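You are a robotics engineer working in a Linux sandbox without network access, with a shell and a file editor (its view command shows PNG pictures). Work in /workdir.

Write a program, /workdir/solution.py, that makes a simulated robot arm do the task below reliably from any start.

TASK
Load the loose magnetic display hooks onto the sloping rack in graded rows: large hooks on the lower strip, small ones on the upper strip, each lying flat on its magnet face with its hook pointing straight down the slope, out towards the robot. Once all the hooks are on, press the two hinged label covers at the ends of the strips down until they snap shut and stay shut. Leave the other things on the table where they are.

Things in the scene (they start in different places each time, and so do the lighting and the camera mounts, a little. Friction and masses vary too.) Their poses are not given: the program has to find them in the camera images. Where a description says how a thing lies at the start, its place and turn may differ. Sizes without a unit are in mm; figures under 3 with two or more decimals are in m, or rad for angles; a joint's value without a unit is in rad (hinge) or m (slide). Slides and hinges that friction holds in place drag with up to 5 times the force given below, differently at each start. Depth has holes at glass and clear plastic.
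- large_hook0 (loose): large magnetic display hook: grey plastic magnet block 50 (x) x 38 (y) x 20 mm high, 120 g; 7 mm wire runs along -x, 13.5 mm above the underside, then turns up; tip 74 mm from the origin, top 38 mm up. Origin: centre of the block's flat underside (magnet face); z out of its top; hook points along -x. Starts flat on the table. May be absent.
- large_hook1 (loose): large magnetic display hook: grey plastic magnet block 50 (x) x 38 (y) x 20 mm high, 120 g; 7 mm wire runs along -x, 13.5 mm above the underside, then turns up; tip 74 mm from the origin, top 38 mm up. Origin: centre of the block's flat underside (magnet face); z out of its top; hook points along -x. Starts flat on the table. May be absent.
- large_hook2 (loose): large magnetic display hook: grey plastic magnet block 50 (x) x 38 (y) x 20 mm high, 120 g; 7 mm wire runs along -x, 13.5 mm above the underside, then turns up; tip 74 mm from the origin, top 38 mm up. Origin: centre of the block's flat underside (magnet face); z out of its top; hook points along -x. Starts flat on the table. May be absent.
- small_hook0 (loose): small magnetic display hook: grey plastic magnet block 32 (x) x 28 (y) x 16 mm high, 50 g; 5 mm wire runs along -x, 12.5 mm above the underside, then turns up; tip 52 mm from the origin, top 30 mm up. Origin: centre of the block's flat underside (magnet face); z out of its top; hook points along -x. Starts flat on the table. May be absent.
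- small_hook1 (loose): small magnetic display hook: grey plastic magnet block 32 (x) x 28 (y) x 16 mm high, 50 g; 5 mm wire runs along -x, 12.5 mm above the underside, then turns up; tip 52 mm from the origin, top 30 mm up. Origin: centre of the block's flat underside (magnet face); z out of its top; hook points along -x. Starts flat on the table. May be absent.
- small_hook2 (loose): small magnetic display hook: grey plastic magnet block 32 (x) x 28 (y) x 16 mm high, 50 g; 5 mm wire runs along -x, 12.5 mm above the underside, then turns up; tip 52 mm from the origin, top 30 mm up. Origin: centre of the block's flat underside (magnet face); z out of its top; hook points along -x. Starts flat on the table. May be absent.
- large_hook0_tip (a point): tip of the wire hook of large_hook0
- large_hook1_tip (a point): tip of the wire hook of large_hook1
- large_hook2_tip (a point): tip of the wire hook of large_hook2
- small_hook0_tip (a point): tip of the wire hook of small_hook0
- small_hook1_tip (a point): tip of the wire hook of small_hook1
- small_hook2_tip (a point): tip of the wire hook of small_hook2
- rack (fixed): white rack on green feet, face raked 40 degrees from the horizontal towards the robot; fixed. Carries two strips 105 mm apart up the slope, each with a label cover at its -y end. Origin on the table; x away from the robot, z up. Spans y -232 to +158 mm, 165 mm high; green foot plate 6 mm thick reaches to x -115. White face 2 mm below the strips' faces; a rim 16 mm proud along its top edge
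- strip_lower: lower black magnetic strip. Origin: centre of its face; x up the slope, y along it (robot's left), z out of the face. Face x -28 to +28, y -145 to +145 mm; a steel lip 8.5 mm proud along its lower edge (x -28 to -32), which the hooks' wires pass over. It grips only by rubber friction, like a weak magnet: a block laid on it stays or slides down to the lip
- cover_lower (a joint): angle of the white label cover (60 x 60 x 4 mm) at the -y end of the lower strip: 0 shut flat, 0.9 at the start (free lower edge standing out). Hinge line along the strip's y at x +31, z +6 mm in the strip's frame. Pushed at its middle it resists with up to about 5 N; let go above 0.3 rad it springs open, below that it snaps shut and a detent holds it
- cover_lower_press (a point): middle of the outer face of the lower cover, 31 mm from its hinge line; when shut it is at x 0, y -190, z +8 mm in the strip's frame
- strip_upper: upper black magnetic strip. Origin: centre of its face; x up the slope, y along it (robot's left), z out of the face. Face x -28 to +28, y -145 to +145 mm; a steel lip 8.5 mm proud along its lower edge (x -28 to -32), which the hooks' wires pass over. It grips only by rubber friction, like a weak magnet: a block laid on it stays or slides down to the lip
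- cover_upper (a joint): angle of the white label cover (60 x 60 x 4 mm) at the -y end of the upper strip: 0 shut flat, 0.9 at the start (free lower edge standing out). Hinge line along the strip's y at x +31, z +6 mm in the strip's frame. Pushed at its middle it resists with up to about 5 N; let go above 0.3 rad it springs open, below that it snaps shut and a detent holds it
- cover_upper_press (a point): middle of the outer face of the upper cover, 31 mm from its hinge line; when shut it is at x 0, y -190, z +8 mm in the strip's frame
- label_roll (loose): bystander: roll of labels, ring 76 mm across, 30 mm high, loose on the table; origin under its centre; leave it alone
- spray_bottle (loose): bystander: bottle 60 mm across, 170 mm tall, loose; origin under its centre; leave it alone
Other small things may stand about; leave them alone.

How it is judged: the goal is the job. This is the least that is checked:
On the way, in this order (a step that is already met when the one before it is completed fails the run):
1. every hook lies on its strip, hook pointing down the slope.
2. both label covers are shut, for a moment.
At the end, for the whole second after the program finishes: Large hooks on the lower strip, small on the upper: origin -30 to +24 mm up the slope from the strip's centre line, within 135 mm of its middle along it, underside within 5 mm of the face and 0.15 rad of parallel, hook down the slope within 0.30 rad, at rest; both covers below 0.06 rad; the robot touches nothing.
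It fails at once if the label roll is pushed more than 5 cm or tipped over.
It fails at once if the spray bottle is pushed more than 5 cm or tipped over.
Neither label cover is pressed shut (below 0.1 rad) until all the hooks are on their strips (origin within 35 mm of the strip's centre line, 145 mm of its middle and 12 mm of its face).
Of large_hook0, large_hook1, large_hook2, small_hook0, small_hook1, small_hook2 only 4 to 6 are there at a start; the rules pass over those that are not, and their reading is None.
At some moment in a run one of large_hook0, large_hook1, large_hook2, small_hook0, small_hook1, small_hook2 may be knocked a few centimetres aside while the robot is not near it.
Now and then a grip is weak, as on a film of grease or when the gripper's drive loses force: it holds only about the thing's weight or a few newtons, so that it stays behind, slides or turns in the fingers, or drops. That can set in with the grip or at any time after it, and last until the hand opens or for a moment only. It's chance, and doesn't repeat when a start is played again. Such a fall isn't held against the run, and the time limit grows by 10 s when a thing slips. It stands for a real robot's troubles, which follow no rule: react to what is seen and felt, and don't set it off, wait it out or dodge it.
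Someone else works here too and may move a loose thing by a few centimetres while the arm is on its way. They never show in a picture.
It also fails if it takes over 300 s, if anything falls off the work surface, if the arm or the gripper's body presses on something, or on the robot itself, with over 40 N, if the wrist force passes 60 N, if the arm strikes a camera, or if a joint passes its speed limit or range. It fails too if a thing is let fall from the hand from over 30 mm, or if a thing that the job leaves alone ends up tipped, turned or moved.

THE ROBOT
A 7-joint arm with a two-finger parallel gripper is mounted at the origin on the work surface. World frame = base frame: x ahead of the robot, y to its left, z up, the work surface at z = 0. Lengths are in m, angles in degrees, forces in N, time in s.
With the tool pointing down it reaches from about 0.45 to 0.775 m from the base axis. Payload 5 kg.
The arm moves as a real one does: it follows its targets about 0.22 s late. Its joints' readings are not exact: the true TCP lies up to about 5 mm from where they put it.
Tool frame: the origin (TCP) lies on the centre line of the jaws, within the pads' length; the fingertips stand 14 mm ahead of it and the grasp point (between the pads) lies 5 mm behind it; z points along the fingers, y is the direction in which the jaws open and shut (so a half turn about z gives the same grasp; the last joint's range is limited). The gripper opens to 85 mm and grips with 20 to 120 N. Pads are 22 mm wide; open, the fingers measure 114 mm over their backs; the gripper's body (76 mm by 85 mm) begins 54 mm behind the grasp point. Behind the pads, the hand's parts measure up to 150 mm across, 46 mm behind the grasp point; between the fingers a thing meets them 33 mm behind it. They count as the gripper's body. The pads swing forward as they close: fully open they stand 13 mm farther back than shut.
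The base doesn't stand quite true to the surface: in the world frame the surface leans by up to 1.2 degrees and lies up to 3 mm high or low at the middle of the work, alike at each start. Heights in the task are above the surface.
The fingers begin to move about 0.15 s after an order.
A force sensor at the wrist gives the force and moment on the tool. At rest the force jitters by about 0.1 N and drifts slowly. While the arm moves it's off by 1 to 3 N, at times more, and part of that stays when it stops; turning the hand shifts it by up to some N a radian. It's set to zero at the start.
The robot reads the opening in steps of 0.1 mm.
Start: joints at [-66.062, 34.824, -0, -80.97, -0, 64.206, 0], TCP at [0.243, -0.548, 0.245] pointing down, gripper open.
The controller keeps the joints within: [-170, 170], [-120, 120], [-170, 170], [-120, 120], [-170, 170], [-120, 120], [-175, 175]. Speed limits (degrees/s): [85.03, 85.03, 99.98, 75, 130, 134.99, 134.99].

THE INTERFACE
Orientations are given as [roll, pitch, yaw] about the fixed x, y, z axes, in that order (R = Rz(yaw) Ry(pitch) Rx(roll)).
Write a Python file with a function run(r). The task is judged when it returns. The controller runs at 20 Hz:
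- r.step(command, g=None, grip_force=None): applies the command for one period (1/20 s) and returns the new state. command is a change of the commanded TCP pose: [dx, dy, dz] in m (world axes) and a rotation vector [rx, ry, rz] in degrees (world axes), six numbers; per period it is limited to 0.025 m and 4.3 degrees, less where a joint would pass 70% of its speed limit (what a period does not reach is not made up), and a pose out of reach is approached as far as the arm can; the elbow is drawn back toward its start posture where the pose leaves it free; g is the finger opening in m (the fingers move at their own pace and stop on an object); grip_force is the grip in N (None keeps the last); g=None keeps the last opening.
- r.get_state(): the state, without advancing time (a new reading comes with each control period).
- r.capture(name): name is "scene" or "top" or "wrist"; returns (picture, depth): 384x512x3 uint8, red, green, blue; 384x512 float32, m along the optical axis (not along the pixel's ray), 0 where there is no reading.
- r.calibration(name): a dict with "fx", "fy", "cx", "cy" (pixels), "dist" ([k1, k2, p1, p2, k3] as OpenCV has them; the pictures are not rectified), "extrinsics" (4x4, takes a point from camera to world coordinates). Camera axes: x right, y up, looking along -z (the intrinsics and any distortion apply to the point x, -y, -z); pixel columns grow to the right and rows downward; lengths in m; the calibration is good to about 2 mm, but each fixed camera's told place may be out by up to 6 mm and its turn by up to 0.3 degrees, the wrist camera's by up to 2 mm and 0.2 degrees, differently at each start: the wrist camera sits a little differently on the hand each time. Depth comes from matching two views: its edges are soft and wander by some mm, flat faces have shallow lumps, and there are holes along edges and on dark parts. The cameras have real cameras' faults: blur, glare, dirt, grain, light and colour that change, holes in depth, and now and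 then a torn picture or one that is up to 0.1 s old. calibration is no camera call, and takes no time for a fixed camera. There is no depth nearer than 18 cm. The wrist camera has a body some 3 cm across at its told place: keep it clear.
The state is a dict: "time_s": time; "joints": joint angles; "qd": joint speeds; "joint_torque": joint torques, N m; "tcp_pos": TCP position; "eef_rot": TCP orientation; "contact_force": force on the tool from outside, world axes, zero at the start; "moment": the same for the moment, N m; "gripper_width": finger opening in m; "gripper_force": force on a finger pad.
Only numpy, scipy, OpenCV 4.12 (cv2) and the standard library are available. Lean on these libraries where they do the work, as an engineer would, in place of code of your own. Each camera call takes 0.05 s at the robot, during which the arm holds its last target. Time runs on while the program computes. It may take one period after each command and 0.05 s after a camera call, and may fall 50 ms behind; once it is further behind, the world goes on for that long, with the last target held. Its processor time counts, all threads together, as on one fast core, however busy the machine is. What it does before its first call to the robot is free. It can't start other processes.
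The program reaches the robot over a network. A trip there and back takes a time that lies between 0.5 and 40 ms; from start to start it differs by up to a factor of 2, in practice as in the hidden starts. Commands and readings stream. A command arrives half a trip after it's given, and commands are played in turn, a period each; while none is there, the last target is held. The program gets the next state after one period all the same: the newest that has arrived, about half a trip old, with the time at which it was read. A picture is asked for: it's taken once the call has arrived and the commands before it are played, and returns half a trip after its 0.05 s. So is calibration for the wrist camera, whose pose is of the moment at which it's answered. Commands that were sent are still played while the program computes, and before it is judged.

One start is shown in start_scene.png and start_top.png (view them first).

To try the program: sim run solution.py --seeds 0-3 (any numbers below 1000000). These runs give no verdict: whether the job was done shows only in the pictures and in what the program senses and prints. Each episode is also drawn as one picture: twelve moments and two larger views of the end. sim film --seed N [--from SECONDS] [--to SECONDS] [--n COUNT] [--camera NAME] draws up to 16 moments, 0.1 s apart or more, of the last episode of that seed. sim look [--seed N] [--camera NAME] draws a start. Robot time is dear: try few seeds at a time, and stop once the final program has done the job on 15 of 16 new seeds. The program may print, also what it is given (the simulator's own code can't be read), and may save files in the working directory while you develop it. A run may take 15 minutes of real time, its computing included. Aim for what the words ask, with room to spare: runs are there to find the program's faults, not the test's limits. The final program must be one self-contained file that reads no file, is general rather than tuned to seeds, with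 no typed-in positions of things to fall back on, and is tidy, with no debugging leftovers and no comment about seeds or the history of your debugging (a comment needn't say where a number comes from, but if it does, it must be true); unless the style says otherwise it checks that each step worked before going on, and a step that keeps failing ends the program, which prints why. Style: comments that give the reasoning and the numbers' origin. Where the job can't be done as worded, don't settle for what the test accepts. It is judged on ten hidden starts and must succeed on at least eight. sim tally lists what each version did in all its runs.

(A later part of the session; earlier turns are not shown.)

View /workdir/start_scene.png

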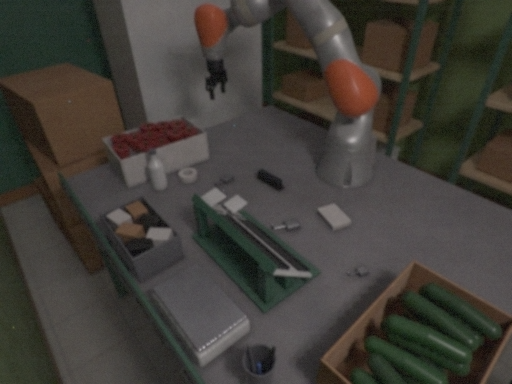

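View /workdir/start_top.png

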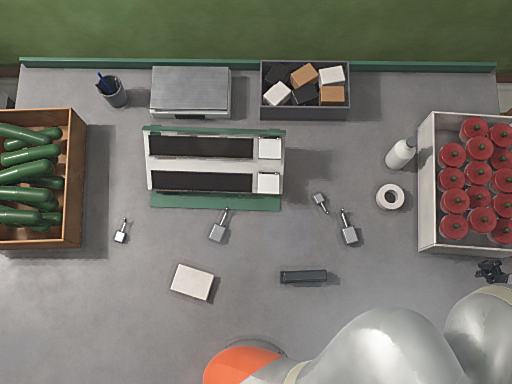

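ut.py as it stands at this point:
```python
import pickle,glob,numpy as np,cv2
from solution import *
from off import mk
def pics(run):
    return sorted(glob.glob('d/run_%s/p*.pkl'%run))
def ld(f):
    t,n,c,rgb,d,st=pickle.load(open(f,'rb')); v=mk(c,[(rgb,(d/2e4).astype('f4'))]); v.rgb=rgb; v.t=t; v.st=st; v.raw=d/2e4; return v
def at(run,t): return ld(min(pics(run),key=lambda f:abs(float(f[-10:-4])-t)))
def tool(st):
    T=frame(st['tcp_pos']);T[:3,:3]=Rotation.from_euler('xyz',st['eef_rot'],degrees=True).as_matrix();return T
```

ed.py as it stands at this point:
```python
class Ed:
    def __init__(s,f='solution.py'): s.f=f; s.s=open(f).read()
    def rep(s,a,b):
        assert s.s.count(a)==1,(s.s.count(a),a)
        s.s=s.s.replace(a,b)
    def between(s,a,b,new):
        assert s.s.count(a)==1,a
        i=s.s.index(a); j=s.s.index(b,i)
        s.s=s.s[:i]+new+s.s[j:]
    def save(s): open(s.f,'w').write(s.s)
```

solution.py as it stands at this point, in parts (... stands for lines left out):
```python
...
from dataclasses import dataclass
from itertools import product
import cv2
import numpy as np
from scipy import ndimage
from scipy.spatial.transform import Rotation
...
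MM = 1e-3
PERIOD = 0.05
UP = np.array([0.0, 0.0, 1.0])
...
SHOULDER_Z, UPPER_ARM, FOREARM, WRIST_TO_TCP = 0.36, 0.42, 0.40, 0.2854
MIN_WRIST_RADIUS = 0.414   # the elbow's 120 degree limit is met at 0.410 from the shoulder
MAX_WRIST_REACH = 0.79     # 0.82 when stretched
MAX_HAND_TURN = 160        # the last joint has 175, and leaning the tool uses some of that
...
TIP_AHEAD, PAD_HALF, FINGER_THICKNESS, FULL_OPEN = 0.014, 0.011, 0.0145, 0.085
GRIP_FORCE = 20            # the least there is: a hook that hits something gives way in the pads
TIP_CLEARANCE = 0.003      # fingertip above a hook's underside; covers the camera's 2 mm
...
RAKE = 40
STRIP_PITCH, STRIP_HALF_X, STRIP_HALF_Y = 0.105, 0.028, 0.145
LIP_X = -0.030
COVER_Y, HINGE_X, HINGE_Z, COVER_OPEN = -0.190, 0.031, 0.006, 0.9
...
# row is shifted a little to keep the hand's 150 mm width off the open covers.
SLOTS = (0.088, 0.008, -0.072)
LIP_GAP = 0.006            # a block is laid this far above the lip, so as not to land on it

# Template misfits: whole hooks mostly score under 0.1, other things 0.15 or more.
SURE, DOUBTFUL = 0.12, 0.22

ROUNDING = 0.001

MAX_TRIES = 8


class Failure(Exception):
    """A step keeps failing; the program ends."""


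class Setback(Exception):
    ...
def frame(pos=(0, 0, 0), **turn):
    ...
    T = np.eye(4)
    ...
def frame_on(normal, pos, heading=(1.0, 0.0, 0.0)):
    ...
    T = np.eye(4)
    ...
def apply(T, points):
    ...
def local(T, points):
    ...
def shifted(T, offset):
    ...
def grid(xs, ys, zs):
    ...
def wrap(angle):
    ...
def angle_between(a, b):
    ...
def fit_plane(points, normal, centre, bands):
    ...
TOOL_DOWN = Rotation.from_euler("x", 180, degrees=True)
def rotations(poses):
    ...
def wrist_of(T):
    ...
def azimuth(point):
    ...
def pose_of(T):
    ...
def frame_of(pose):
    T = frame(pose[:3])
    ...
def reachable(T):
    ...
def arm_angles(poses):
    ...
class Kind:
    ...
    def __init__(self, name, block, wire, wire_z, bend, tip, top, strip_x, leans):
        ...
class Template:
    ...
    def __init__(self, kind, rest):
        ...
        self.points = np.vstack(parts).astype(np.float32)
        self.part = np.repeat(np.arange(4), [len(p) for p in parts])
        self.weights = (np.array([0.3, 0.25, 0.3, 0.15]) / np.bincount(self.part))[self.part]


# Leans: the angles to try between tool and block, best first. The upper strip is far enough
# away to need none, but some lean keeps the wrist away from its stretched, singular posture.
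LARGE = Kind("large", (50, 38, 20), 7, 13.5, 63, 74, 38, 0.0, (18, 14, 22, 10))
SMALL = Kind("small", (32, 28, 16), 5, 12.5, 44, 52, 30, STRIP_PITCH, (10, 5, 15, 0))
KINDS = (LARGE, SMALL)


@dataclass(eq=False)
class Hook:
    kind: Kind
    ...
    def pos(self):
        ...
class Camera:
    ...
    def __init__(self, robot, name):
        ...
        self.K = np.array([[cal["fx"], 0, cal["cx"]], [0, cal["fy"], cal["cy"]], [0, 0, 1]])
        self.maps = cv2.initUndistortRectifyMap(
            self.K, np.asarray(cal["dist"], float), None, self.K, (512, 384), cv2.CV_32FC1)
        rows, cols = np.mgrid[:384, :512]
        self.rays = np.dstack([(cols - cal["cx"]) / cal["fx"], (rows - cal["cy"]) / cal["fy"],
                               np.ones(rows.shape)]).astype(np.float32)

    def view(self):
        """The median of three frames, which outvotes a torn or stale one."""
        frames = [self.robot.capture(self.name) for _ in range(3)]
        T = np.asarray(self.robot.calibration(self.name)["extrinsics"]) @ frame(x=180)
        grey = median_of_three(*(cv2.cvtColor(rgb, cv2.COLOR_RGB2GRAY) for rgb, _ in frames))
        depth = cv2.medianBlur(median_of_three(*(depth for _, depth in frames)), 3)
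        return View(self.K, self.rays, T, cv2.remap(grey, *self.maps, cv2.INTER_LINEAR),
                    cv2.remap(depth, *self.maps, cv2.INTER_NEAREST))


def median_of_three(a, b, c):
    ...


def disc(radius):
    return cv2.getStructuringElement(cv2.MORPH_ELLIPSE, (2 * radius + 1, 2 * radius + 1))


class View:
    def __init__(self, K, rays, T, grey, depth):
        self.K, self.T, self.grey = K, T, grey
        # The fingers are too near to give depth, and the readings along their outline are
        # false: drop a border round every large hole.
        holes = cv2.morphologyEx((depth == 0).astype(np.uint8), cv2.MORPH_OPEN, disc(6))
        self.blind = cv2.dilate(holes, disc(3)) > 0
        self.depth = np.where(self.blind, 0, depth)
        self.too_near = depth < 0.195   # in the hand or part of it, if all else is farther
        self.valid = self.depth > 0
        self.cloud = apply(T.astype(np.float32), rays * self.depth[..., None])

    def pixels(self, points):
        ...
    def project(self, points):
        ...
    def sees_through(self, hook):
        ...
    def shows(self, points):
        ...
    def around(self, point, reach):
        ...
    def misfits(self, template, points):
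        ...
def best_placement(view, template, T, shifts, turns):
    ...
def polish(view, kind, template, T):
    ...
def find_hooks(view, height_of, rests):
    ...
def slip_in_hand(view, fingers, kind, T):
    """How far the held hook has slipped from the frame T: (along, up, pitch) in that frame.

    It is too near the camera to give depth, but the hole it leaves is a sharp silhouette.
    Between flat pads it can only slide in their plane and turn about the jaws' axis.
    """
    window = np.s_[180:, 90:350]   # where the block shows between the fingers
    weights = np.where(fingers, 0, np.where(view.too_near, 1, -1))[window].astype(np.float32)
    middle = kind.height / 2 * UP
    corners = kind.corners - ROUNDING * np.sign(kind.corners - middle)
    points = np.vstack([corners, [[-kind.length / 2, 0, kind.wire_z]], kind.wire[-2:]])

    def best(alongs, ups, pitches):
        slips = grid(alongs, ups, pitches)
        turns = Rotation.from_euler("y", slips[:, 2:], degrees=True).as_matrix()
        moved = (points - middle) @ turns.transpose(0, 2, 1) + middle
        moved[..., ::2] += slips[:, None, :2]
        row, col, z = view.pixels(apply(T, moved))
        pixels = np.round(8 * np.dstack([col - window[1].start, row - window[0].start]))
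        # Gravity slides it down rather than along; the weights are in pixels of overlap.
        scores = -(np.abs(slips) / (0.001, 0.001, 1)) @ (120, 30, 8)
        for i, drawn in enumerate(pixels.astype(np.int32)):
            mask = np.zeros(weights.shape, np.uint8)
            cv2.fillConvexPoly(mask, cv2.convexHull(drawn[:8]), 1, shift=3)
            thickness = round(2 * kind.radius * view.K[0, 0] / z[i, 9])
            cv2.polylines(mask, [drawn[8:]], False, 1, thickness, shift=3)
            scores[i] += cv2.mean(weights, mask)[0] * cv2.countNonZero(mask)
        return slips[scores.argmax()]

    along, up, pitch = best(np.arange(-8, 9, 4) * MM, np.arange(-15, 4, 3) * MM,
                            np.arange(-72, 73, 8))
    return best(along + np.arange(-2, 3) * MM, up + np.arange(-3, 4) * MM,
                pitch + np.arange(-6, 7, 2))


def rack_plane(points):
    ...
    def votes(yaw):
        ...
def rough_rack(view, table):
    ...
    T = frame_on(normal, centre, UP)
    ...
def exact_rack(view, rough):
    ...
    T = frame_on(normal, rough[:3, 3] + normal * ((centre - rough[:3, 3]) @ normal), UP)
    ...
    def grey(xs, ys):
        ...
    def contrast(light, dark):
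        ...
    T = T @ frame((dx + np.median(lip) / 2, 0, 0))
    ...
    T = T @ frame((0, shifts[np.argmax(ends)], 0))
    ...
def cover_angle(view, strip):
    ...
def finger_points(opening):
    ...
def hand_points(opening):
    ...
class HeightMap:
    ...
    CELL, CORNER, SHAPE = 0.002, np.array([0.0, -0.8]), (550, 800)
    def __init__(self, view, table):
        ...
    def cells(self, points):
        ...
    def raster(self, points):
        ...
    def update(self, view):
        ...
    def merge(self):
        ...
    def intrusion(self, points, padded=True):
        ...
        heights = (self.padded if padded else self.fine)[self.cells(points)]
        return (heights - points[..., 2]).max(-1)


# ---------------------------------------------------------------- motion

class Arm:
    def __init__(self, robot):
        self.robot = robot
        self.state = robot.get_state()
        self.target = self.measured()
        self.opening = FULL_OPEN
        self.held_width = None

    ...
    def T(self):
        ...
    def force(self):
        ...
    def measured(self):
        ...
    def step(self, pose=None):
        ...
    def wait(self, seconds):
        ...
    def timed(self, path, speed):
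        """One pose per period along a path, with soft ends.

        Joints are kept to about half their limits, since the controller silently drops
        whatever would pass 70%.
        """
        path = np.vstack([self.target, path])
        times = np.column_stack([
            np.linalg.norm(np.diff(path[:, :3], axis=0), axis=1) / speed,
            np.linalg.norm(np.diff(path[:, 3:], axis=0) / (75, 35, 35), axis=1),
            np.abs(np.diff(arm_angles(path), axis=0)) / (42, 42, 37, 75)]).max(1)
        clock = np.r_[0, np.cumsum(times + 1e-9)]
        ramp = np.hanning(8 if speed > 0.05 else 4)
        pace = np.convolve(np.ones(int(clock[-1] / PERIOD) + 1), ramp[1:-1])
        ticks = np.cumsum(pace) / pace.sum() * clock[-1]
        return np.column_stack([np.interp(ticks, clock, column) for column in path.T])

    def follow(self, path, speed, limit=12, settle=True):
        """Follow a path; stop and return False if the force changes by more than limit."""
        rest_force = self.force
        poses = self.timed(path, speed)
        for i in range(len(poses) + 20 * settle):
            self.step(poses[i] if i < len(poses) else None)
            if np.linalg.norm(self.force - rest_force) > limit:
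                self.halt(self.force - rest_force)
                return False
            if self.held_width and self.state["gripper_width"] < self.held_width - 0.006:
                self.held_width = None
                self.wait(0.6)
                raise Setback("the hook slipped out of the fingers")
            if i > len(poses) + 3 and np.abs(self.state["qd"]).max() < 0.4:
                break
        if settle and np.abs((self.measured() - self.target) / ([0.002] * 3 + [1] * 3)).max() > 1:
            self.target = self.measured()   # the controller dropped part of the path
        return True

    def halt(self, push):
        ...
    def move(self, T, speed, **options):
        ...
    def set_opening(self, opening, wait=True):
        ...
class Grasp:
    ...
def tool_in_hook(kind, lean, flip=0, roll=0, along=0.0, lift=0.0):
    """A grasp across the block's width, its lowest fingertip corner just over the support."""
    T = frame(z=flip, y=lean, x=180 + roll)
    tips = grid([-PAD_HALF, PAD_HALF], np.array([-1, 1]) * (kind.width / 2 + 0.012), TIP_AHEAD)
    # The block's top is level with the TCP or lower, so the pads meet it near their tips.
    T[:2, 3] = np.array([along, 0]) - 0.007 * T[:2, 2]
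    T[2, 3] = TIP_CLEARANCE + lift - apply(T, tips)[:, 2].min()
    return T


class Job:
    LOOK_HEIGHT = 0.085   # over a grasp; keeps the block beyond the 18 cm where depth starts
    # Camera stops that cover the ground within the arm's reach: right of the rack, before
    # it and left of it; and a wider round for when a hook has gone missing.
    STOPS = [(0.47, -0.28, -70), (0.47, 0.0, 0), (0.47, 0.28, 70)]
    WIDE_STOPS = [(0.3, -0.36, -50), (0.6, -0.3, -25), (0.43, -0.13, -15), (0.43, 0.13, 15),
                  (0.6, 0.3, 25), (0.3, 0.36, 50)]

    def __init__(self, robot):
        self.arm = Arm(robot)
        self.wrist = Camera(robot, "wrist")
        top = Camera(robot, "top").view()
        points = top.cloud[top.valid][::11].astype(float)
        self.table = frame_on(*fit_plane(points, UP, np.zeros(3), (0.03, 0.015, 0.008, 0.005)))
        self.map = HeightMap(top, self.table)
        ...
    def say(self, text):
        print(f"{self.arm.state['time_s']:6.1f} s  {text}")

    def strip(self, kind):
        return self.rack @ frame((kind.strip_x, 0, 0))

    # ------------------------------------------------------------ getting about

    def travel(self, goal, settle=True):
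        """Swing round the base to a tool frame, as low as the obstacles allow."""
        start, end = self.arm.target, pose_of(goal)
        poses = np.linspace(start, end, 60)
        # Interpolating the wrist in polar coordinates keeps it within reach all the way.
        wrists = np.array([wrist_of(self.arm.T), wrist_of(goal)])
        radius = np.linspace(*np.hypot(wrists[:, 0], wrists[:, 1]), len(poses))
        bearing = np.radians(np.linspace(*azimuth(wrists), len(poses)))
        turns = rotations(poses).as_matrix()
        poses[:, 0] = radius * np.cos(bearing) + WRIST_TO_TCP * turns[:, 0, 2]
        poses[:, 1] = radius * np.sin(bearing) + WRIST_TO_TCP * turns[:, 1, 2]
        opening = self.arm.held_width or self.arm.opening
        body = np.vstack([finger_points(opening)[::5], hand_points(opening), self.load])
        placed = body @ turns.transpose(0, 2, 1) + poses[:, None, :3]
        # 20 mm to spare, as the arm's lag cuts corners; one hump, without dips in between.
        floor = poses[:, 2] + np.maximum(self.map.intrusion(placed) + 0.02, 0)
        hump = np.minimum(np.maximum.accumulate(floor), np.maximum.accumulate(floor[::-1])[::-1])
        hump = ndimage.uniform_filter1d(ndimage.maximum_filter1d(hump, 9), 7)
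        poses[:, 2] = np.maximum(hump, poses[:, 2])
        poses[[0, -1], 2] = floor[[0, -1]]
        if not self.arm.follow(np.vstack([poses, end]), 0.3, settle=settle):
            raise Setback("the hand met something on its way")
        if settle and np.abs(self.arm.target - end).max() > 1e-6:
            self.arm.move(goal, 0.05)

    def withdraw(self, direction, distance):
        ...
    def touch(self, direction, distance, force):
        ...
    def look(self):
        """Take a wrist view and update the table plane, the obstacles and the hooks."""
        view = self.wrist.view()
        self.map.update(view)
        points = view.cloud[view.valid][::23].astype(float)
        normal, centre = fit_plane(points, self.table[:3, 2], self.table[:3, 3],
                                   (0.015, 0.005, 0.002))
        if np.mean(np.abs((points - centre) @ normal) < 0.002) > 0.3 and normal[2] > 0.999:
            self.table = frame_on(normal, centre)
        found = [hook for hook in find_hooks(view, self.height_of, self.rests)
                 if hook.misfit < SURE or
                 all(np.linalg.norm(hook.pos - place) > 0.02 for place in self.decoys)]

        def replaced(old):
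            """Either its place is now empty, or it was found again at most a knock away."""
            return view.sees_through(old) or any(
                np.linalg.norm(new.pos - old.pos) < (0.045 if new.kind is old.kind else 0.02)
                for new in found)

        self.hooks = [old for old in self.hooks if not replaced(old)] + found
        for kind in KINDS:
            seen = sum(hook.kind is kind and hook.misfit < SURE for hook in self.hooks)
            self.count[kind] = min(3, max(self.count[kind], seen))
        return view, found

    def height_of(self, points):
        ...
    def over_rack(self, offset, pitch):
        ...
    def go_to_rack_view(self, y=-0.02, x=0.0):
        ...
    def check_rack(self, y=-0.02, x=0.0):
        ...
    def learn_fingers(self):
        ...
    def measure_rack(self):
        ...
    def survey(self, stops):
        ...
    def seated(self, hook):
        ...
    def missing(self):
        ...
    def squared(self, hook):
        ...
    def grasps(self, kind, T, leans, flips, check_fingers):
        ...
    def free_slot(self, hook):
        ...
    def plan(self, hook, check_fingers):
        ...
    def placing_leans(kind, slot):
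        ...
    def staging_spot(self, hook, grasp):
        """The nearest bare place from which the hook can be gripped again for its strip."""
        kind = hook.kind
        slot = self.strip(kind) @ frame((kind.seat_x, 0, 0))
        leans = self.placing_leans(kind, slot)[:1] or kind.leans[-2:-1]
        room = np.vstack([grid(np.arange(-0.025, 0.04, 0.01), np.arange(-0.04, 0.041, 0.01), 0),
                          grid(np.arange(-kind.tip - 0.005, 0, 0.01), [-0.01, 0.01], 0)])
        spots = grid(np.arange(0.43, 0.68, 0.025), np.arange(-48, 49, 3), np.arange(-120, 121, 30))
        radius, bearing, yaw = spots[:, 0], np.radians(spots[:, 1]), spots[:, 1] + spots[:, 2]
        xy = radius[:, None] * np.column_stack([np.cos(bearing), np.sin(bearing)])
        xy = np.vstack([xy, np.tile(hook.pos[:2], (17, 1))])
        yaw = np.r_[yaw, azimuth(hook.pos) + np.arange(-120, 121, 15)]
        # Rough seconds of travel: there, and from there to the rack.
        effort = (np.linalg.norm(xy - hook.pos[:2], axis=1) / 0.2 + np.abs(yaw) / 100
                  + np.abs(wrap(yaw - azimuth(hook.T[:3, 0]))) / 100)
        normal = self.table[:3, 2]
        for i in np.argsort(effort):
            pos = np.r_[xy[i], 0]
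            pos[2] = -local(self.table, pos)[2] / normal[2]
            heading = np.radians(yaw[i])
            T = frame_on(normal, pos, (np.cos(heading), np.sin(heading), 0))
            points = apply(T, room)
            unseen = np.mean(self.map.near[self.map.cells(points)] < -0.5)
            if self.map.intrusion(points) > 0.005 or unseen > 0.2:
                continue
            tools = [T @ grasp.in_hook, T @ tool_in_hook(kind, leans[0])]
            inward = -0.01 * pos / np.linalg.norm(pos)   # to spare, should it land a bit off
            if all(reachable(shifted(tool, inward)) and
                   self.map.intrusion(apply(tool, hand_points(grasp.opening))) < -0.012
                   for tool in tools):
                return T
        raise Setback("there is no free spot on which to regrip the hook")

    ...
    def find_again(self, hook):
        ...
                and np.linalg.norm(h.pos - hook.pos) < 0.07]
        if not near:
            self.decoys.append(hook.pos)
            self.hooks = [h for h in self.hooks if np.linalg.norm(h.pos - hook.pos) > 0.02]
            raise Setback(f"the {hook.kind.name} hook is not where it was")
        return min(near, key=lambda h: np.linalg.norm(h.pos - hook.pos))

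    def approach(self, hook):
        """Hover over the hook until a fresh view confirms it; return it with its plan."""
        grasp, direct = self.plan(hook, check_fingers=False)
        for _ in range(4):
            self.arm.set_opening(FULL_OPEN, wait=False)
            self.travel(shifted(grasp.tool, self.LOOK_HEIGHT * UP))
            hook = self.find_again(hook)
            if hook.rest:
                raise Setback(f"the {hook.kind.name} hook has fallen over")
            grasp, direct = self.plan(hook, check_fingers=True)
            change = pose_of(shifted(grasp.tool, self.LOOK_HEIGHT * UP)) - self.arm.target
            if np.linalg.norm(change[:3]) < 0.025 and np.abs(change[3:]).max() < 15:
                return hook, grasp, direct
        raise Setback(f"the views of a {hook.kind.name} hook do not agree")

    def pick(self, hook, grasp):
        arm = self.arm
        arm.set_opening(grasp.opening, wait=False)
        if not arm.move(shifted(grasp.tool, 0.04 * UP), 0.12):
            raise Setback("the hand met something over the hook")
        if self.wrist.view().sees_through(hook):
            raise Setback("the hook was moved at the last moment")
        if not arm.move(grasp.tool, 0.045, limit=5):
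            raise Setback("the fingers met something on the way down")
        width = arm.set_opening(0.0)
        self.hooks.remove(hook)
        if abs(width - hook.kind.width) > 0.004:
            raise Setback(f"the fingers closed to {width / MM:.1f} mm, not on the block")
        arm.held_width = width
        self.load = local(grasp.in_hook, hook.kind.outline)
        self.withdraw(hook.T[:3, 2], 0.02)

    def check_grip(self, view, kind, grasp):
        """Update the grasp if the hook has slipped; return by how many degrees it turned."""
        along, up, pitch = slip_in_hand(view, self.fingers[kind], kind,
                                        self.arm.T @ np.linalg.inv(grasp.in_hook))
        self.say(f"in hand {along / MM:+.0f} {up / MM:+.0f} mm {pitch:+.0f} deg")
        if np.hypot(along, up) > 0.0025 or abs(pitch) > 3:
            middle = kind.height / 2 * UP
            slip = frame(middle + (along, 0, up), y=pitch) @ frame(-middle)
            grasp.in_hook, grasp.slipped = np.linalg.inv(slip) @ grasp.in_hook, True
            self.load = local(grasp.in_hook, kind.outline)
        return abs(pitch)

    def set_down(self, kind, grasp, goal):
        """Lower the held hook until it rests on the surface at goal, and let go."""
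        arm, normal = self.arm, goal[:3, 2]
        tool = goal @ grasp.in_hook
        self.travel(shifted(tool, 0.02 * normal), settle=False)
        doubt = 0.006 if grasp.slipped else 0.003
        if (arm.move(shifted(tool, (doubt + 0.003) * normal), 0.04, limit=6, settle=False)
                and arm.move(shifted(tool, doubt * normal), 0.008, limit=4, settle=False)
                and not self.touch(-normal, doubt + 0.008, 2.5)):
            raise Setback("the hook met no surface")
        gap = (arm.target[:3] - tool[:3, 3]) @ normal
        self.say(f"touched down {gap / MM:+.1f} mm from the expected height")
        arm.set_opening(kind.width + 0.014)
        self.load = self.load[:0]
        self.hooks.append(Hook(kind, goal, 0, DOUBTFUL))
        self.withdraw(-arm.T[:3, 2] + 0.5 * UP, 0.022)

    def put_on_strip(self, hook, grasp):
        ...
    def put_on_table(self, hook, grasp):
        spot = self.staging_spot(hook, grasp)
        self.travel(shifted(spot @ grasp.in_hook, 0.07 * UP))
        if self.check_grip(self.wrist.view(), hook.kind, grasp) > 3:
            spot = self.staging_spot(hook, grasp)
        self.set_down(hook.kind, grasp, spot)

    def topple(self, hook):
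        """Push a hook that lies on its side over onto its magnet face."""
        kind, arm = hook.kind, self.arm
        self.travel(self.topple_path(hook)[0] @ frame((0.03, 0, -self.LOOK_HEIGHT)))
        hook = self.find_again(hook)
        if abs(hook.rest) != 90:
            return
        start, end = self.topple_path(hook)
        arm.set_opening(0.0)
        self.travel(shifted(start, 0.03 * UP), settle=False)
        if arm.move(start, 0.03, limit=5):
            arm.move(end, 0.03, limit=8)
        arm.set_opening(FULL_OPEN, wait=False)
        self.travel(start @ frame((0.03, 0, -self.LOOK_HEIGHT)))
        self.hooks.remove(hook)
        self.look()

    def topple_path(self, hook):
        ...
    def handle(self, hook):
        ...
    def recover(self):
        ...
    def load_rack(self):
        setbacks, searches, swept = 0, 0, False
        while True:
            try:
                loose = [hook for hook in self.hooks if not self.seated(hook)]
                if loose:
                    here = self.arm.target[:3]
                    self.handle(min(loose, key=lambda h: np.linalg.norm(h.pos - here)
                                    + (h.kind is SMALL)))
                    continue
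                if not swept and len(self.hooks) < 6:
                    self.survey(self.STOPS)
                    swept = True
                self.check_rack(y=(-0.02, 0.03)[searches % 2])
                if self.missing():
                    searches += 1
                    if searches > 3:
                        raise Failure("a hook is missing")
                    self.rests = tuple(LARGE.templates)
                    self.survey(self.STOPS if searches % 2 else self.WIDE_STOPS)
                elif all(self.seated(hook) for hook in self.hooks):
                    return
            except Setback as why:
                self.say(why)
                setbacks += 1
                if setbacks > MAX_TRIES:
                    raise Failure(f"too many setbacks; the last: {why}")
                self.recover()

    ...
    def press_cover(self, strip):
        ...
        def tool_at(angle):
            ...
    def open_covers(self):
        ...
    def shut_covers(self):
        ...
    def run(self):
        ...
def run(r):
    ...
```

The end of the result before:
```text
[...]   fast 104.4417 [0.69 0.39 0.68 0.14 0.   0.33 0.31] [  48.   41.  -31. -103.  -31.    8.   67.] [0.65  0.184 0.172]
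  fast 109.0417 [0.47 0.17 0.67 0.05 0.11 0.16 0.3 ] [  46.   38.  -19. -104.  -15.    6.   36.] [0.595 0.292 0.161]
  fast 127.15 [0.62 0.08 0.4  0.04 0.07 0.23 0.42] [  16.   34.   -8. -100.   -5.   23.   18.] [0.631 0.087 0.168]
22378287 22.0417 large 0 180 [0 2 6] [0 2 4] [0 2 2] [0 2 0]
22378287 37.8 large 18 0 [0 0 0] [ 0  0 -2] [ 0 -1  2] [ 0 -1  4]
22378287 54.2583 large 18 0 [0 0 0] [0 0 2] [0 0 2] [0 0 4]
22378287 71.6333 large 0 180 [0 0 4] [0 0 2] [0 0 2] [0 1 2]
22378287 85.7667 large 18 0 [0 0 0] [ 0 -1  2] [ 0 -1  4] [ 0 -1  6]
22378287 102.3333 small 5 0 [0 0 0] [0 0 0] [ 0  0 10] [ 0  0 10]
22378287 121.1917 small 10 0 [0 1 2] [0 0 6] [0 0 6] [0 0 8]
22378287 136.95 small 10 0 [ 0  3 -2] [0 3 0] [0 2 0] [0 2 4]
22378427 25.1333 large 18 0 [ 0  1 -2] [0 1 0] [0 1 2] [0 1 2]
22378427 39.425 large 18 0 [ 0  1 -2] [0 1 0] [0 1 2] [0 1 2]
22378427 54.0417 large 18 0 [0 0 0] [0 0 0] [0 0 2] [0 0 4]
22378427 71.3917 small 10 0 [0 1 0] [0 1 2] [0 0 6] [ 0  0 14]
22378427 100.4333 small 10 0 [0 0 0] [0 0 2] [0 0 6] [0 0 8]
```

```bash
cd /workdir; python3 - <<'E'
from ut import *
log=pickle.load(open('d/run_22378151/log.pkl','rb'))
for s,c,g in log:
    if 76.3<s['time_s']<78: w=wrist_of(tool(s)); print(round(s['time_s'],2),s['joints'].round(1),s['tcp_pos'].round(4),np.hypot(*w[:2]).round(4),w[2].round(3),(c[:3]*1e3).round(1),c[3:].round(1))
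E
```

```text
76.32 [ -20.    29.7  -22.5 -119.2   31.7   37.8   52. ] [ 0.3454 -0.228   0.1124] 0.4137 0.395 [ 0.4 -1.2 -0.5] [ 0.3 -0.3 -1.6]
76.37 [ -21.    29.7  -22.2 -119.4   33.    37.8   53.2] [ 0.3454 -0.2293  0.1122] 0.4129 0.394 [ 0.2 -0.6 -0.3] [ 0.2 -0.1 -0.7]
76.42 [ -22.    29.7  -21.8 -119.5   34.2   37.7   54.4] [ 0.3455 -0.2306  0.1119] 0.4122 0.393 [ 0.  -0.1 -0.1] [ 0.  -0.  -0.2]
76.47 [ -22.8   29.7  -21.4 -119.6   35.1   37.6   55.3] [ 0.3458 -0.2319  0.1117] 0.4116 0.393 [0. 0. 0.] [0. 0. 0.]
76.52 [ -23.5   29.7  -21.1 -119.7   35.8   37.5   56. ] [ 0.3459 -0.2329  0.1115] 0.4111 0.392 [0. 0. 0.] [0. 0. 0.]
76.57 [ -24.1   29.7  -20.7 -119.7   36.3   37.4   56.6] [ 0.3461 -0.2337  0.1113] 0.4108 0.392 [0. 0. 0.] [0. 0. 0.]
76.62 [ -24.6   29.7  -20.3 -119.8   36.4   37.3   57.1] [ 0.3462 -0.2342  0.1112] 0.4105 0.391 [0. 0. 0.] [0. 0. 0.]
76.67 [ -25.    29.6  -20.  -119.8   36.5   37.2   57.4] [ 0.3463 -0.2345  0.1111] 0.4104 0.391 [0. 0. 0.] [0. 0. 0.]
76.72 [ -25.3   29.6  -19.8 -119.8   36.5   37.1   57.7] [ 0.3464 -0.2347  0.1111] 0.4103 0.391 [0. 0. 0.] [0. 0. 0.]
76.77 [ -25.5   29.6  -19.6 -119.8   36.5   37.    57.9] [ 0.3464 -0.2349  0.1111] 0.4102 0.391 [0. 0. 0.] [0. 0. 0.]
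76.82 [ -25.6   29.6  -19.5 -119.8   36.5   37.    58. ] [ 0.3464 -0.235   0.111 ] 0.4102 0.391 [0. 0. 0.] [0. 0. 0.]
76.87 [ -25.7   29.6  -19.4 -119.8   36.5   37.    58.1] [ 0.3465 -0.235   0.111 ] 0.4102 0.391 [0. 0. 0.] [0. 0. 0.]
76.92 [ -25.7   29.6  -19.3 -119.8   36.5   37.    58.1] [ 0.3465 -0.2351  0.111 ] 0.4102 0.391 [0. 0. 0.] [0. 0. 0.]
76.97 [ -25.8   29.6  -19.3 -119.8   36.5   36.9   58.1] [ 0.3465 -0.2351  0.111 ] 0.4102 0.391 [0. 0. 0.] [0. 0. 0.]
77.02 [ -25.8   29.6  -19.3 -119.8   36.5   36.9   58.1] [ 0.3465 -0.2351  0.111 ] 0.4102 0.391 [0. 0. 0.] [0. 0. 0.]
77.07 [ -25.8   29.6  -19.3 -119.9   36.5   36.9   58.2] [ 0.3465 -0.2351  0.111 ] 0.4101 0.391 [ 0.4 -0.8 -0.6] [-0.1  0.1 -0. ]
77.12 [ -25.8   29.6  -19.3 -119.8   36.5   36.9   58.2] [ 0.3465 -0.2351  0.111 ] 0.4102 0.391 [ 0.9 -1.6 -1.3] [-0.2  0.2 -0. ]
77.17 [ -25.8   29.6  -19.3 -119.8   36.5   36.9   58.2] [ 0.3466 -0.2352  0.1109] 0.4103 0.391 [ 0.9 -1.6 -1.3] [-0.2  0.2 -0. ]
77.22 [ -25.8   29.7  -19.3 -119.8   36.4   36.9   58.3] [ 0.3468 -0.2357  0.1106] 0.4108 0.39 [ 0.9 -1.6 -1.3] [-0.2  0.2 -0. ]
77.27 [ -25.7   29.8  -19.2 -119.6   36.2   36.8   58.6] [ 0.3472 -0.2365  0.11  ] 0.4116 0.39 [ 0.4 -0.8 -0.6] [-0.1  0.1 -0. ]
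77.32 [ -25.7   30.   -19.2 -119.4   35.9   36.7   58.9] [ 0.3478 -0.2375  0.1091] 0.4127 0.389 [0. 0. 0.] [0. 0. 0.]
77.37 [ -25.7   30.1  -19.1 -119.3   35.6   36.5   59.3] [ 0.3483 -0.2386  0.1083] 0.414 0.389 [0. 0. 0.] [0. 0. 0.]
77.42 [ -25.7   30.3  -19.  -119.1   35.3   36.4   59.7] [ 0.3489 -0.2396  0.1075] 0.415 0.388 [0. 0. 0.] [0. 0. 0.]
77.47 [ -25.7   30.4  -18.9 -119.    35.1   36.3   59.9] [ 0.3492 -0.2402  0.107 ] 0.4158 0.388 [0. 0. 0.] [0. 0. 0.]
77.52 [ -25.8   30.5  -18.8 -118.9   34.9   36.3   60.1] [ 0.3495 -0.2407  0.1066] 0.4163 0.387 [0. 0. 0.] [0. 0. 0.]
77.57 [ -25.8   30.5  -18.8 -118.8   34.8   36.2   60.2] [ 0.3497 -0.241   0.1063] 0.4166 0.387 [0. 0. 0.] [0. 0. 0.]
77.62 [ -25.8   30.6  -18.7 -118.8   34.7   36.2   60.3] [ 0.3498 -0.2413  0.1062] 0.4168 0.387 [0. 0. 0.] [0. 0. 0.]
77.67 [ -25.8   30.6  -18.7 -118.8   34.7   36.2   60.4] [ 0.3498 -0.2414  0.1061] 0.417 0.387 [0. 0. 0.] [0. 0. 0.]
77.72 [ -25.8   30.6  -18.7 -118.8   34.7   36.2   60.4] [ 0.3499 -0.2415  0.106 ] 0.4171 0.387 [0. 0. 0.] [0. 0. 0.]
77.77 [ -25.8   30.6  -18.7 -118.8   34.6   36.2   60.4] [ 0.3499 -0.2415  0.106 ] 0.4171 0.387 [0. 0. 0.] [0. 0. 0.]
```

```bash
cd /workdir; python3 - <<'E'
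from ed import Ed
e=Ed();rep=e.rep
rep("ROUNDING = 0.001\n\n","")
rep("    corners = kind.corners - ROUNDING * np.sign(kind.corners - middle)\n","    corners = kind.corners - 0.0007 * np.sign(kind.corners - middle)   # its edges are rounded\n")
rep("(18, 14, 22, 10))","(20, 16, 12, 24))")
rep("(10, 5, 15, 0))","(15, 10, 5, 0))")
rep("or kind.leans[-2:-1]","or [max(kind.leans)]")
rep('''        whatever would pass 70%.
        """
        path = np.vstack([self.target, path])
''','''        whatever would pass 70%. With the wrist nearly straight the elbow has to swing to
        turn the hand, which takes up to twice the joint speed.
        """
        path = np.vstack([self.target, path])
        angles = arm_angles(path)
        outward = -np.cos(np.radians(angles[:, 3])) * path[:, 4]
        bend = 180 - angles[:, 1] - angles[:, 2] - outward
        ease = np.clip(bend[1:, None] / 45, (0.5, 1, 1, 0.7), 1)
''')
rep("np.abs(np.diff(arm_angles(path), axis=0)) / (42, 42, 37, 75)]).max(1)","np.abs(np.diff(angles, axis=0)) / ease / (42, 42, 37, 75)]).max(1)")
rep("([0.002] * 3 + [1] * 3)","([0.0012] * 3 + [0.6] * 3)")
rep('''    def view(self):
        """The median''','''    def view(self, holding=False):
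        """The median''')
rep("cv2.remap(depth, *self.maps, cv2.INTER_NEAREST))","cv2.remap(depth, *self.maps, cv2.INTER_NEAREST), holding)")
rep('''    def __init__(self, K, rays, T, grey, depth):
''','''    IN_HAND = np.s_[180:, 90:350]   # the part of a wrist picture in which a held block shows

    def __init__(self, K, rays, T, grey, depth, holding):
''')
rep('''        self.depth = np.where(self.blind, 0, depth)
''','''        if holding:
            self.blind[self.IN_HAND][30:] = True   # the wire would pass for an obstacle
        self.depth = np.where(self.blind, 0, depth)
''')
rep("    window = np.s_[180:, 90:350]   # where the block shows between the fingers\n","    window = view.IN_HAND\n")
rep('''        view = self.wrist.view()
        self.map.update''','''        view = self.wrist.view(holding=len(self.load) > 0)
        self.map.update''')
e.between("    STOPS = [","    def __init__(self, robot):\n        self.arm",'''    STOPS = [(0.47, -0.31, -80), (0.47, 0.0, 0), (0.47, 0.31, 80)]
    WIDE_STOPS = [(0.36, -0.29, -38), (0.56, -0.32, -30), (0.44, 0.0, 0), (0.56, 0.32, 30),
                  (0.36, 0.29, 38)]

''')
rep("it and left of it; and a wider round for when a hook has gone missing.","it and left of it; and a second round from other angles, for what the first missed.")
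rep("""                    self.survey(self.STOPS)
                    swept""","""                    self.survey(self.WIDE_STOPS)
                    swept""")
e.between("    def approach(self","    def pick(",'''    def approach(self, hook):
        """Look at the hook from over its grasp; return it as it lies now, with its plan."""
        grasp, direct = self.plan(hook, check_fingers=False)
        self.arm.set_opening(FULL_OPEN, wait=False)
        for _ in range(2):
            self.travel(shifted(grasp.tool, self.LOOK_HEIGHT * UP))
            hook = self.find_again(hook)
            if hook.rest:
                raise Setback(f"the {hook.kind.name} hook has fallen over")
            grasp, direct = self.plan(hook, check_fingers=True)
            # The camera's mounting error cancels only if the hand keeps its heading.
            if abs(pose_of(grasp.tool)[3] - self.arm.target[3]) < 45:
                break
        return hook, grasp, direct

''')
rep('''        if not arm.move(shifted(grasp.tool, 0.04 * UP), 0.12):
            raise Setback("the hand met something over the hook")
''','''        self.travel(shifted(grasp.tool, 0.04 * UP))
''')
rep('''        if np.hypot(along, up) > 0.0025 or abs(pitch) > 3:
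''','''        # An unslipped hook reads up to 3 mm high and 6 degrees turned.
        up, pitch = min(up, 0), pitch * (abs(pitch) > 6)
        if np.hypot(along, up) > 0.0025 or pitch:
''')
rep("self.check_grip(self.wrist.view(), hook.kind, grasp) > 3:","self.check_grip(self.wrist.view(), hook.kind, grasp):")
rep("self.travel(shifted(tool, 0.02 * normal), settle=False)","self.travel(shifted(tool, 0.02 * normal))")
rep("self.travel(shifted(start, 0.03 * UP), settle=False)","self.travel(shifted(start, 0.03 * UP))")
rep("def travel(self, goal, settle=True):","def travel(self, goal):")
rep("0.3, settle=settle):","0.3):")
rep("if settle and np.abs(self.arm.target - end)","if np.abs(self.arm.target - end)")
e.save()
E
rm -r d/run_*; cat solution.py tail.py > t.py; sim run t.py --seeds 6-13 | grep -v "in hand +0 +[012] mm [+-][024] deg" | grep -v "touched down [+-]0\." | grep -v drawn
```

```text
seed 6: ran (150.67 s, 4.82 s of it while the program computed)
  peaks (forces smoothed over 0.04 s; joint_speed as a share of its limit): {'wrist_N': 18.84, 'joint_speed': 0.55}; upsets: ['large_hook0 knocked at 21.8 s']
  printed:
    d/run_22745641
      12.5 s  found 3 large and 3 small hooks
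      14.6 s  large hook at [0.395 0.273 0.003] goes to a free spot
      21.0 s  in hand +0 +2 mm +6 deg
      30.1 s  large hook at [0.394 0.355 0.002] goes to its strip
      46.5 s  large hook at [0.465 0.176 0.004] goes to its strip
      58.4 s  touched down +1.4 mm from the expected height
      61.9 s  large hook at [ 0.436 -0.112  0.005] goes to its strip
      72.2 s  touched down +1.7 mm from the expected height
      77.3 s  small hook at [0.485 0.238 0.003] goes to its strip
      94.7 s  small hook at [0.486 0.347 0.003] goes to its strip
     111.7 s  small hook at [ 0.356 -0.377  0.006] goes to its strip
     124.6 s  touched down +1.2 mm from the expected height
     144.6 s  covers (upper, lower): 0.00 rad, 0.00 rad
     148.7 s  done: large at [-1.  8.  0.] mm, large at [-2. 87.  0.] mm, large at [ -1. -71.   0.] mm, small at [-12.  87.   1.] mm, small at [-11. -71.   0.] mm, small at [-11.   8.   1.] mm
    qmin [ -66.   14.  -23. -118.  -39.    5.  -64.] qmax [ 49.  50.  22. -81.  45.  71. 132.]
    F [(25.1, 13), (42.0, 16), (58.2, 21), (72.0, 15), (90.3, 19), (107.2, 17), (124.4, 15)]
seed 7: ran (128.64 s, 4.05 s of it while the program computed)
  peaks (forces smoothed over 0.04 s; joint_speed as a share of its limit): {'wrist_N': 16.99, 'joint_speed': 0.55}; upsets: ['large_hook2 knocked at 33.3 s']
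  printed:
    d/run_22745617
      13.4 s  found 2 large and 2 small hooks
      16.5 s  large hook at [ 0.505 -0.261  0.007] goes to its strip
      33.3 s  large hook at [ 0.342 -0.286  0.006] goes to its strip
      44.7 s  touched down +1.1 mm from the expected height
      47.2 s  small hook at [0.414 0.138 0.003] goes to a free spot
      64.0 s  small hook at [0.425 0.067 0.003] goes to its strip
      79.6 s  small hook at [0.342 0.307 0.002] goes to its strip
      92.3 s  touched down +1.0 mm from the expected height
     126.7 s  covers (upper, lower): 0.01 rad, 0.00 rad
     126.7 s  done: large at [ -1. -71.   1.] mm, large at [-3. 62.  1.] mm, small at [-12.   9.   0.] mm, small at [-13.  88.   0.] mm
    qmin [ -66.   11.  -25. -118.  -45.    7. -133.] qmax [ 42.  56.  30. -65.  28.  77.  53.]
    F [(28.8, 14), (44.5, 17), (58.6, 18), (74.7, 17), (92.1, 19), (124.1, 12)]
seed 8: ran (145.29 s, 4.17 s of it while the program computed)
  peaks (forces smoothed over 0.04 s; joint_speed as a share of its limit): {'wrist_N': 17.57, 'joint_speed': 0.49}; upsets: ['small_hook0 knocked at 17.2 s', 'large_hook0 was moved 16 mm at 32.8 s']
  printed:
    d/run_22745713
      13.8 s  found 3 large and 2 small hooks
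      16.8 s  large hook at [0.45  0.012 0.005] goes to its strip
      33.4 s  large hook at [ 0.431 -0.144  0.006] goes to a free spot
      45.1 s  touched down +1.1 mm from the expected height
      47.9 s  large hook at [ 0.449 -0.071  0.004] goes to its strip
      55.3 s  in hand +0 -3 mm -6 deg
      59.8 s  touched down +3.8 mm from the expected height
      64.2 s  large hook at [ 0.36  -0.261  0.005] goes to its strip
      75.7 s  touched down +2.6 mm from the expected height
      80.2 s  small hook at [0.432 0.228 0.002] goes to its strip
      88.4 s  in hand +0 -3 mm +0 deg
      94.0 s  touched down +1.8 mm from the expected height
      97.4 s  small hook at [0.43  0.412 0.003] goes to its strip
     143.4 s  covers (upper, lower): -0.00 rad, -0.00 rad
     143.4 s  done: large at [-1.  8.  0.] mm, large at [-3. 87.  0.] mm, large at [ -1. -70.   0.] mm, small at [-13.  88.   0.] mm, small at [-12.   8.   0.] mm
    qmin [ -66.   11.  -33. -119.  -47.    6.  -72.] qmax [ 42.  59.  30. -65.  56.  77. 138.]
    F [(28.9, 15), (44.9, 17), (107.7, 19), (133.6, 12)]
seed 9: ran (208.83 s, 7.77 s of it while the program computed)
  peaks (forces smoothed over 0.04 s; joint_speed as a share of its limit): {'wrist_N': 20.81, 'joint_speed': 0.58}; upsets: ['large_hook0 was moved 22 mm at 15.1 s', 'small_hook2 knocked at 43.2 s']
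  printed:
    d/run_22745722
      13.4 s  found 3 large and 2 small hooks
      16.4 s  large hook at [0.464 0.12  0.003] goes to its strip
      27.2 s  touched down +1.6 mm from the expected height
      30.6 s  large hook at [0.35  0.349 0.001] goes to a free spot
      42.2 s  touched down +1.3 mm from the expected height
      47.2 s  large hook at [0.368 0.267 0.001] goes to its strip
      57.8 s  touched down +1.4 mm from the expected height
      60.8 s  large hook at [ 0.461 -0.192  0.005] goes to its strip
      70.6 s  touched down +1.5 mm from the expected height
      75.2 s  small hook at [ 0.449 -0.019  0.004] goes to its strip
      87.5 s  touched down +1.4 mm from the expected height
      91.8 s  small hook at [ 0.498 -0.321  0.006] goes to its strip
     104.3 s  touched down +1.5 mm from the expected height
     130.1 s  small hook at [0.537 0.446 0.001] goes to a free spot
     142.4 s  in hand -2 -2 mm +0 deg
     150.1 s  touched down -4.9 mm from the expected height
     154.8 s  small hook at [0.45  0.405 0.001] goes to its strip
     167.1 s  touched down +1.0 mm from the expected height
     189.5 s  covers (upper, lower): -0.00 rad, -0.00 rad
     206.8 s  done: large at [ -1. -72.   1.] mm, large at [-2.  7.  1.] mm, large at [-2. 86.  1.] mm, small at [-11.   7.   1.] mm, small at [-13.  87.   1.] mm, small at [-10. -72.   0.] mm
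    qmin [ -66.   11.  -26. -117.  -33.  -10. -149.] qmax [ 54.  63.  33. -64.  34.  77. 144.]
    F [(27.0, 15), (42.0, 17), (57.5, 16), (70.4, 20), (104.1, 23), (166.9, 14)]
seed 10: stopped at 310.01 s: out of time (310.01 s, 7.27 s of it while the program computed)
  peaks (forces smoothed over 0.04 s; joint_speed as a share of its limit): {'wrist_N': 18.35, 'joint_speed': 0.62}; upsets: ['small_hook0 knocked at 17.9 s']
  printed:
    d/run_22907256
      13.4 s  found 2 large and 3 small hooks
      16.6 s  large hook at [ 0.442 -0.309  0.003] goes to its strip
      33.0 s  large hook at [0.477 0.353 0.   ] goes to its strip
      49.3 s  small hook at [ 0.466 -0.049  0.002] goes to its strip
      56.5 s  in hand +0 +0 mm +22 deg
      61.4 s  touched down +7.4 mm from the expected height
      64.2 s  small hook at [ 0.428 -0.045  0.002] goes to its strip
      70.8 s  in hand +0 +0 mm +22 deg
      78.0 s  touched down +1.1 mm from the expected height
      80.5 s  small hook at [0.421 0.089 0.001] goes to its strip
      87.0 s  in hand +0 +0 mm +30 deg
      91.5 s  touched down +12.1 mm from the expected height
      94.2 s  small hook at [0.372 0.215 0.   ] goes to its strip
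     100.6 s  in hand +0 +0 mm +26 deg
     105.4 s  touched down +9.7 mm from the expected height
     108.4 s  small hook at [ 0.339  0.339 -0.   ] goes to its strip
     115.0 s  in hand +0 +0 mm +30 deg
     120.3 s  touched down +11.2 mm from the expected height
     123.5 s  small hook at [ 0.371  0.412 -0.001] goes to its strip
     129.5 s  in hand +0 +0 mm +30 deg
     134.2 s  touched down +12.1 mm from the expected height
     137.4 s  small hook at [ 0.339  0.339 -0.001] goes to its strip
     143.5 s  in hand +0 +0 mm +30 deg
     148.1 s  touched down +12.1 mm from the expected height
     151.2 s  small hook at [ 0.412  0.371 -0.   ] goes to its strip
     157.3 s  in hand +0 +0 mm +30 deg
     161.9 s  touched down +12.1 mm from the expected height
     165.1 s  small hook at [0.49  0.396 0.   ] goes to its strip
     171.5 s  in hand +0 +0 mm +26 deg
     176.4 s  touched down +9.7 mm from the expected height
     179.2 s  small hook at [0.528 0.343 0.   ] goes to its strip
     185.4 s  in hand +0 +1 mm +12 deg
     189.9 s  touched down +5.1 mm from the expected height
     193.8 s  small hook at [0.445 0.24  0.   ] goes to its strip
     209.8 s  small hook at [ 0.423 -0.149  0.002] goes to its strip
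     216.9 s  in hand +0 +0 mm +38 deg
     221.3 s  touched down +16.5 mm from the expected height
     224.3 s  small hook at [ 0.422 -0.155  0.002] goes to its strip
     231.7 s  in hand +0 +0 mm +26 deg
     236.4 s  touched down +9.1 mm from the expected height
     239.2 s  small hook at [ 0.424 -0.161  0.003] goes to its strip
     246.3 s  in hand +0 +0 mm +30 deg
     250.9 s  touched down +12.1 mm from the expected height
     253.7 s  small hook at [ 0.426 -0.164  0.003] goes to its strip
     261.0 s  in hand +0 +0 mm +30 deg
     263.5 s  in hand +0 +0 mm +6 deg
     265.5 s  touched down +11.1 mm from the expected height
     268.3 s  small hook at [ 0.428 -0.168  0.003] goes to its strip
     275.4 s  in hand +0 +0 mm +30 deg
     277.8 s  in hand +0 +0 mm +6 deg
     279.9 s  touched down +11.1 mm from the expected height
     282.6 s  small hook at [ 0.43  -0.172  0.003] goes to its strip
     289.2 s  in hand +0 +0 mm +30 deg
     291.7 s  in hand +0 +0 mm +6 deg
     293.7 s  touched down +11.1 mm from the expected height
     296.4 s  small hook at [ 0.432 -0.175  0.003] goes to its strip
     303.1 s  in hand +0 +1 mm +18 deg
     308.5 s  touched down +5.6 mm from the expected height
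    qmin [ -66.   14.  -31. -119.  -22.    6.  -41.] qmax [ 66.  62.  25. -70.  45.  71. 115.]
    F [(28.9, 20), (45.1, 19), (77.8, 13), (205.6, 18)]
seed 11: ran (118.76 s, 28.78 s of it while the program computed)
  peaks (forces smoothed over 0.04 s; joint_speed as a share of its limit): {'wrist_N': 22.15, 'joint_speed': 0.61}; upsets: ['small_hook0 knocked at 25.6 s']
  printed:
    d/run_22933298
      12.4 s  found 2 large and 2 small hooks
      16.5 s  large hook at [0.475 0.31  0.001] goes to its strip
      28.1 s  touched down +1.3 mm from the expected height
      31.8 s  large hook at [0.492 0.185 0.001] goes to its strip
      43.1 s  touched down +1.3 mm from the expected height
      47.0 s  there is no room to grip a small hook
      54.2 s  there is no room to grip a small hook
      63.0 s  there is no room to grip a small hook
      71.6 s  there is no room to grip a small hook
      80.5 s  there is no room to grip a small hook
      89.2 s  there is no room to grip a small hook
      97.9 s  there is no room to grip a small hook
     106.5 s  there is no room to grip a small hook
     115.2 s  there is no room to grip a small hook
    stopped: too many setbacks; the last: there is no room to grip a small hook
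    qmin [ -66.   12.  -14. -119.  -23.    7.  -41.] qmax [ 31.  56.  23. -75.  36.  73.  99.]
    F [(27.9, 16), (42.9, 25)]
seed 12: ran (131.6 s, 8.32 s of it while the program computed)
  peaks (forces smoothed over 0.04 s; joint_speed as a share of its limit): {'wrist_N': 15.76, 'joint_speed': 0.48}; upsets: ['large_hook1 knocked at 16.7 s']
  printed:
    d/run_22937713
      13.2 s  found 3 large and 1 small hooks
      15.9 s  large hook at [0.441 0.065 0.006] goes to its strip
      27.5 s  touched down +1.3 mm from the expected height
      31.8 s  large hook at [0.447 0.162 0.006] goes to its strip
      48.4 s  small hook at [ 0.339 -0.377  0.008] goes to its strip
      82.3 s  large hook at [ 0.504 -0.214  0.008] goes to its strip
     129.0 s  covers (upper, lower): -0.01 rad, -0.01 rad
     129.0 s  done: large at [-1. 87.  0.] mm, large at [ -1. -70.   0.] mm, large at [-1.  8.  0.] mm, small at [-12.  88.   0.] mm
    qmin [ -66.   11.  -25. -117.  -51.    8.  -68.] qmax [ 38.  59.  25. -65.  45.  77.  81.]
    F [(27.3, 15), (43.4, 18), (61.5, 13), (93.8, 17), (119.0, 12)]
seed 13: ran (171.77 s, 16.2 s of it while the program computed)
  peaks (forces smoothed over 0.04 s; joint_speed as a share of its limit): {'wrist_N': 17.88, 'joint_speed': 0.66}; upsets: ['large_hook0 was moved 32 mm at 49.4 s', 'large_hook0 knocked at 53.3 s']
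  printed:
    d/run_23022515
      13.2 s  found 3 large and 2 small hooks
      16.2 s  large hook at [ 0.444 -0.118  0.006] goes to its strip
      21.1 s  the hook slipped out of the fingers
      28.7 s  large hook at [ 0.444 -0.121  0.006] goes to its strip
      40.3 s  touched down +1.4 mm from the expected height
      44.3 s  large hook at [0.421 0.107 0.003] goes to a free spot
      50.4 s  in hand -1 +0 mm +0 deg
      54.0 s  touched down +1.0 mm from the expected height
      56.4 s  large hook at [0.383 0.195 0.002] goes to its strip
      67.2 s  touched down +1.3 mm from the expected height
      69.8 s  small hook at [0.433 0.018 0.004] goes to a free spot
      79.8 s  touched down +1.1 mm from the expected height
      84.4 s  small hook at [0.421 0.089 0.003] goes to its strip
      95.4 s  touched down +1.0 mm from the expected height
      99.1 s  small hook at [ 0.444 -0.225  0.007] goes to its strip
     111.8 s  touched down +1.1 mm from the expected height
     131.9 s  there is no room to grip a large hook
     135.7 s  there is no room to grip a large hook
     141.4 s  there is no room to grip a large hook
     150.6 s  the large hook is not where it was
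     156.4 s  there is no room to grip a large hook
     159.8 s  there is no room to grip a large hook
     165.3 s  there is no room to grip a large hook
     169.6 s  there is no room to grip a large hook
    stopped: too many setbacks; the last: there is no room to grip a large hook
    qmin [ -66.   11.  -27. -117. -109.    7.  -86.] qmax [ 37.  49.  25. -65.  50.  77. 127.]
    F [(40.1, 14), (53.8, 20), (67.0, 18), (79.6, 14), (95.2, 15), (111.6, 19)]
8 run
```

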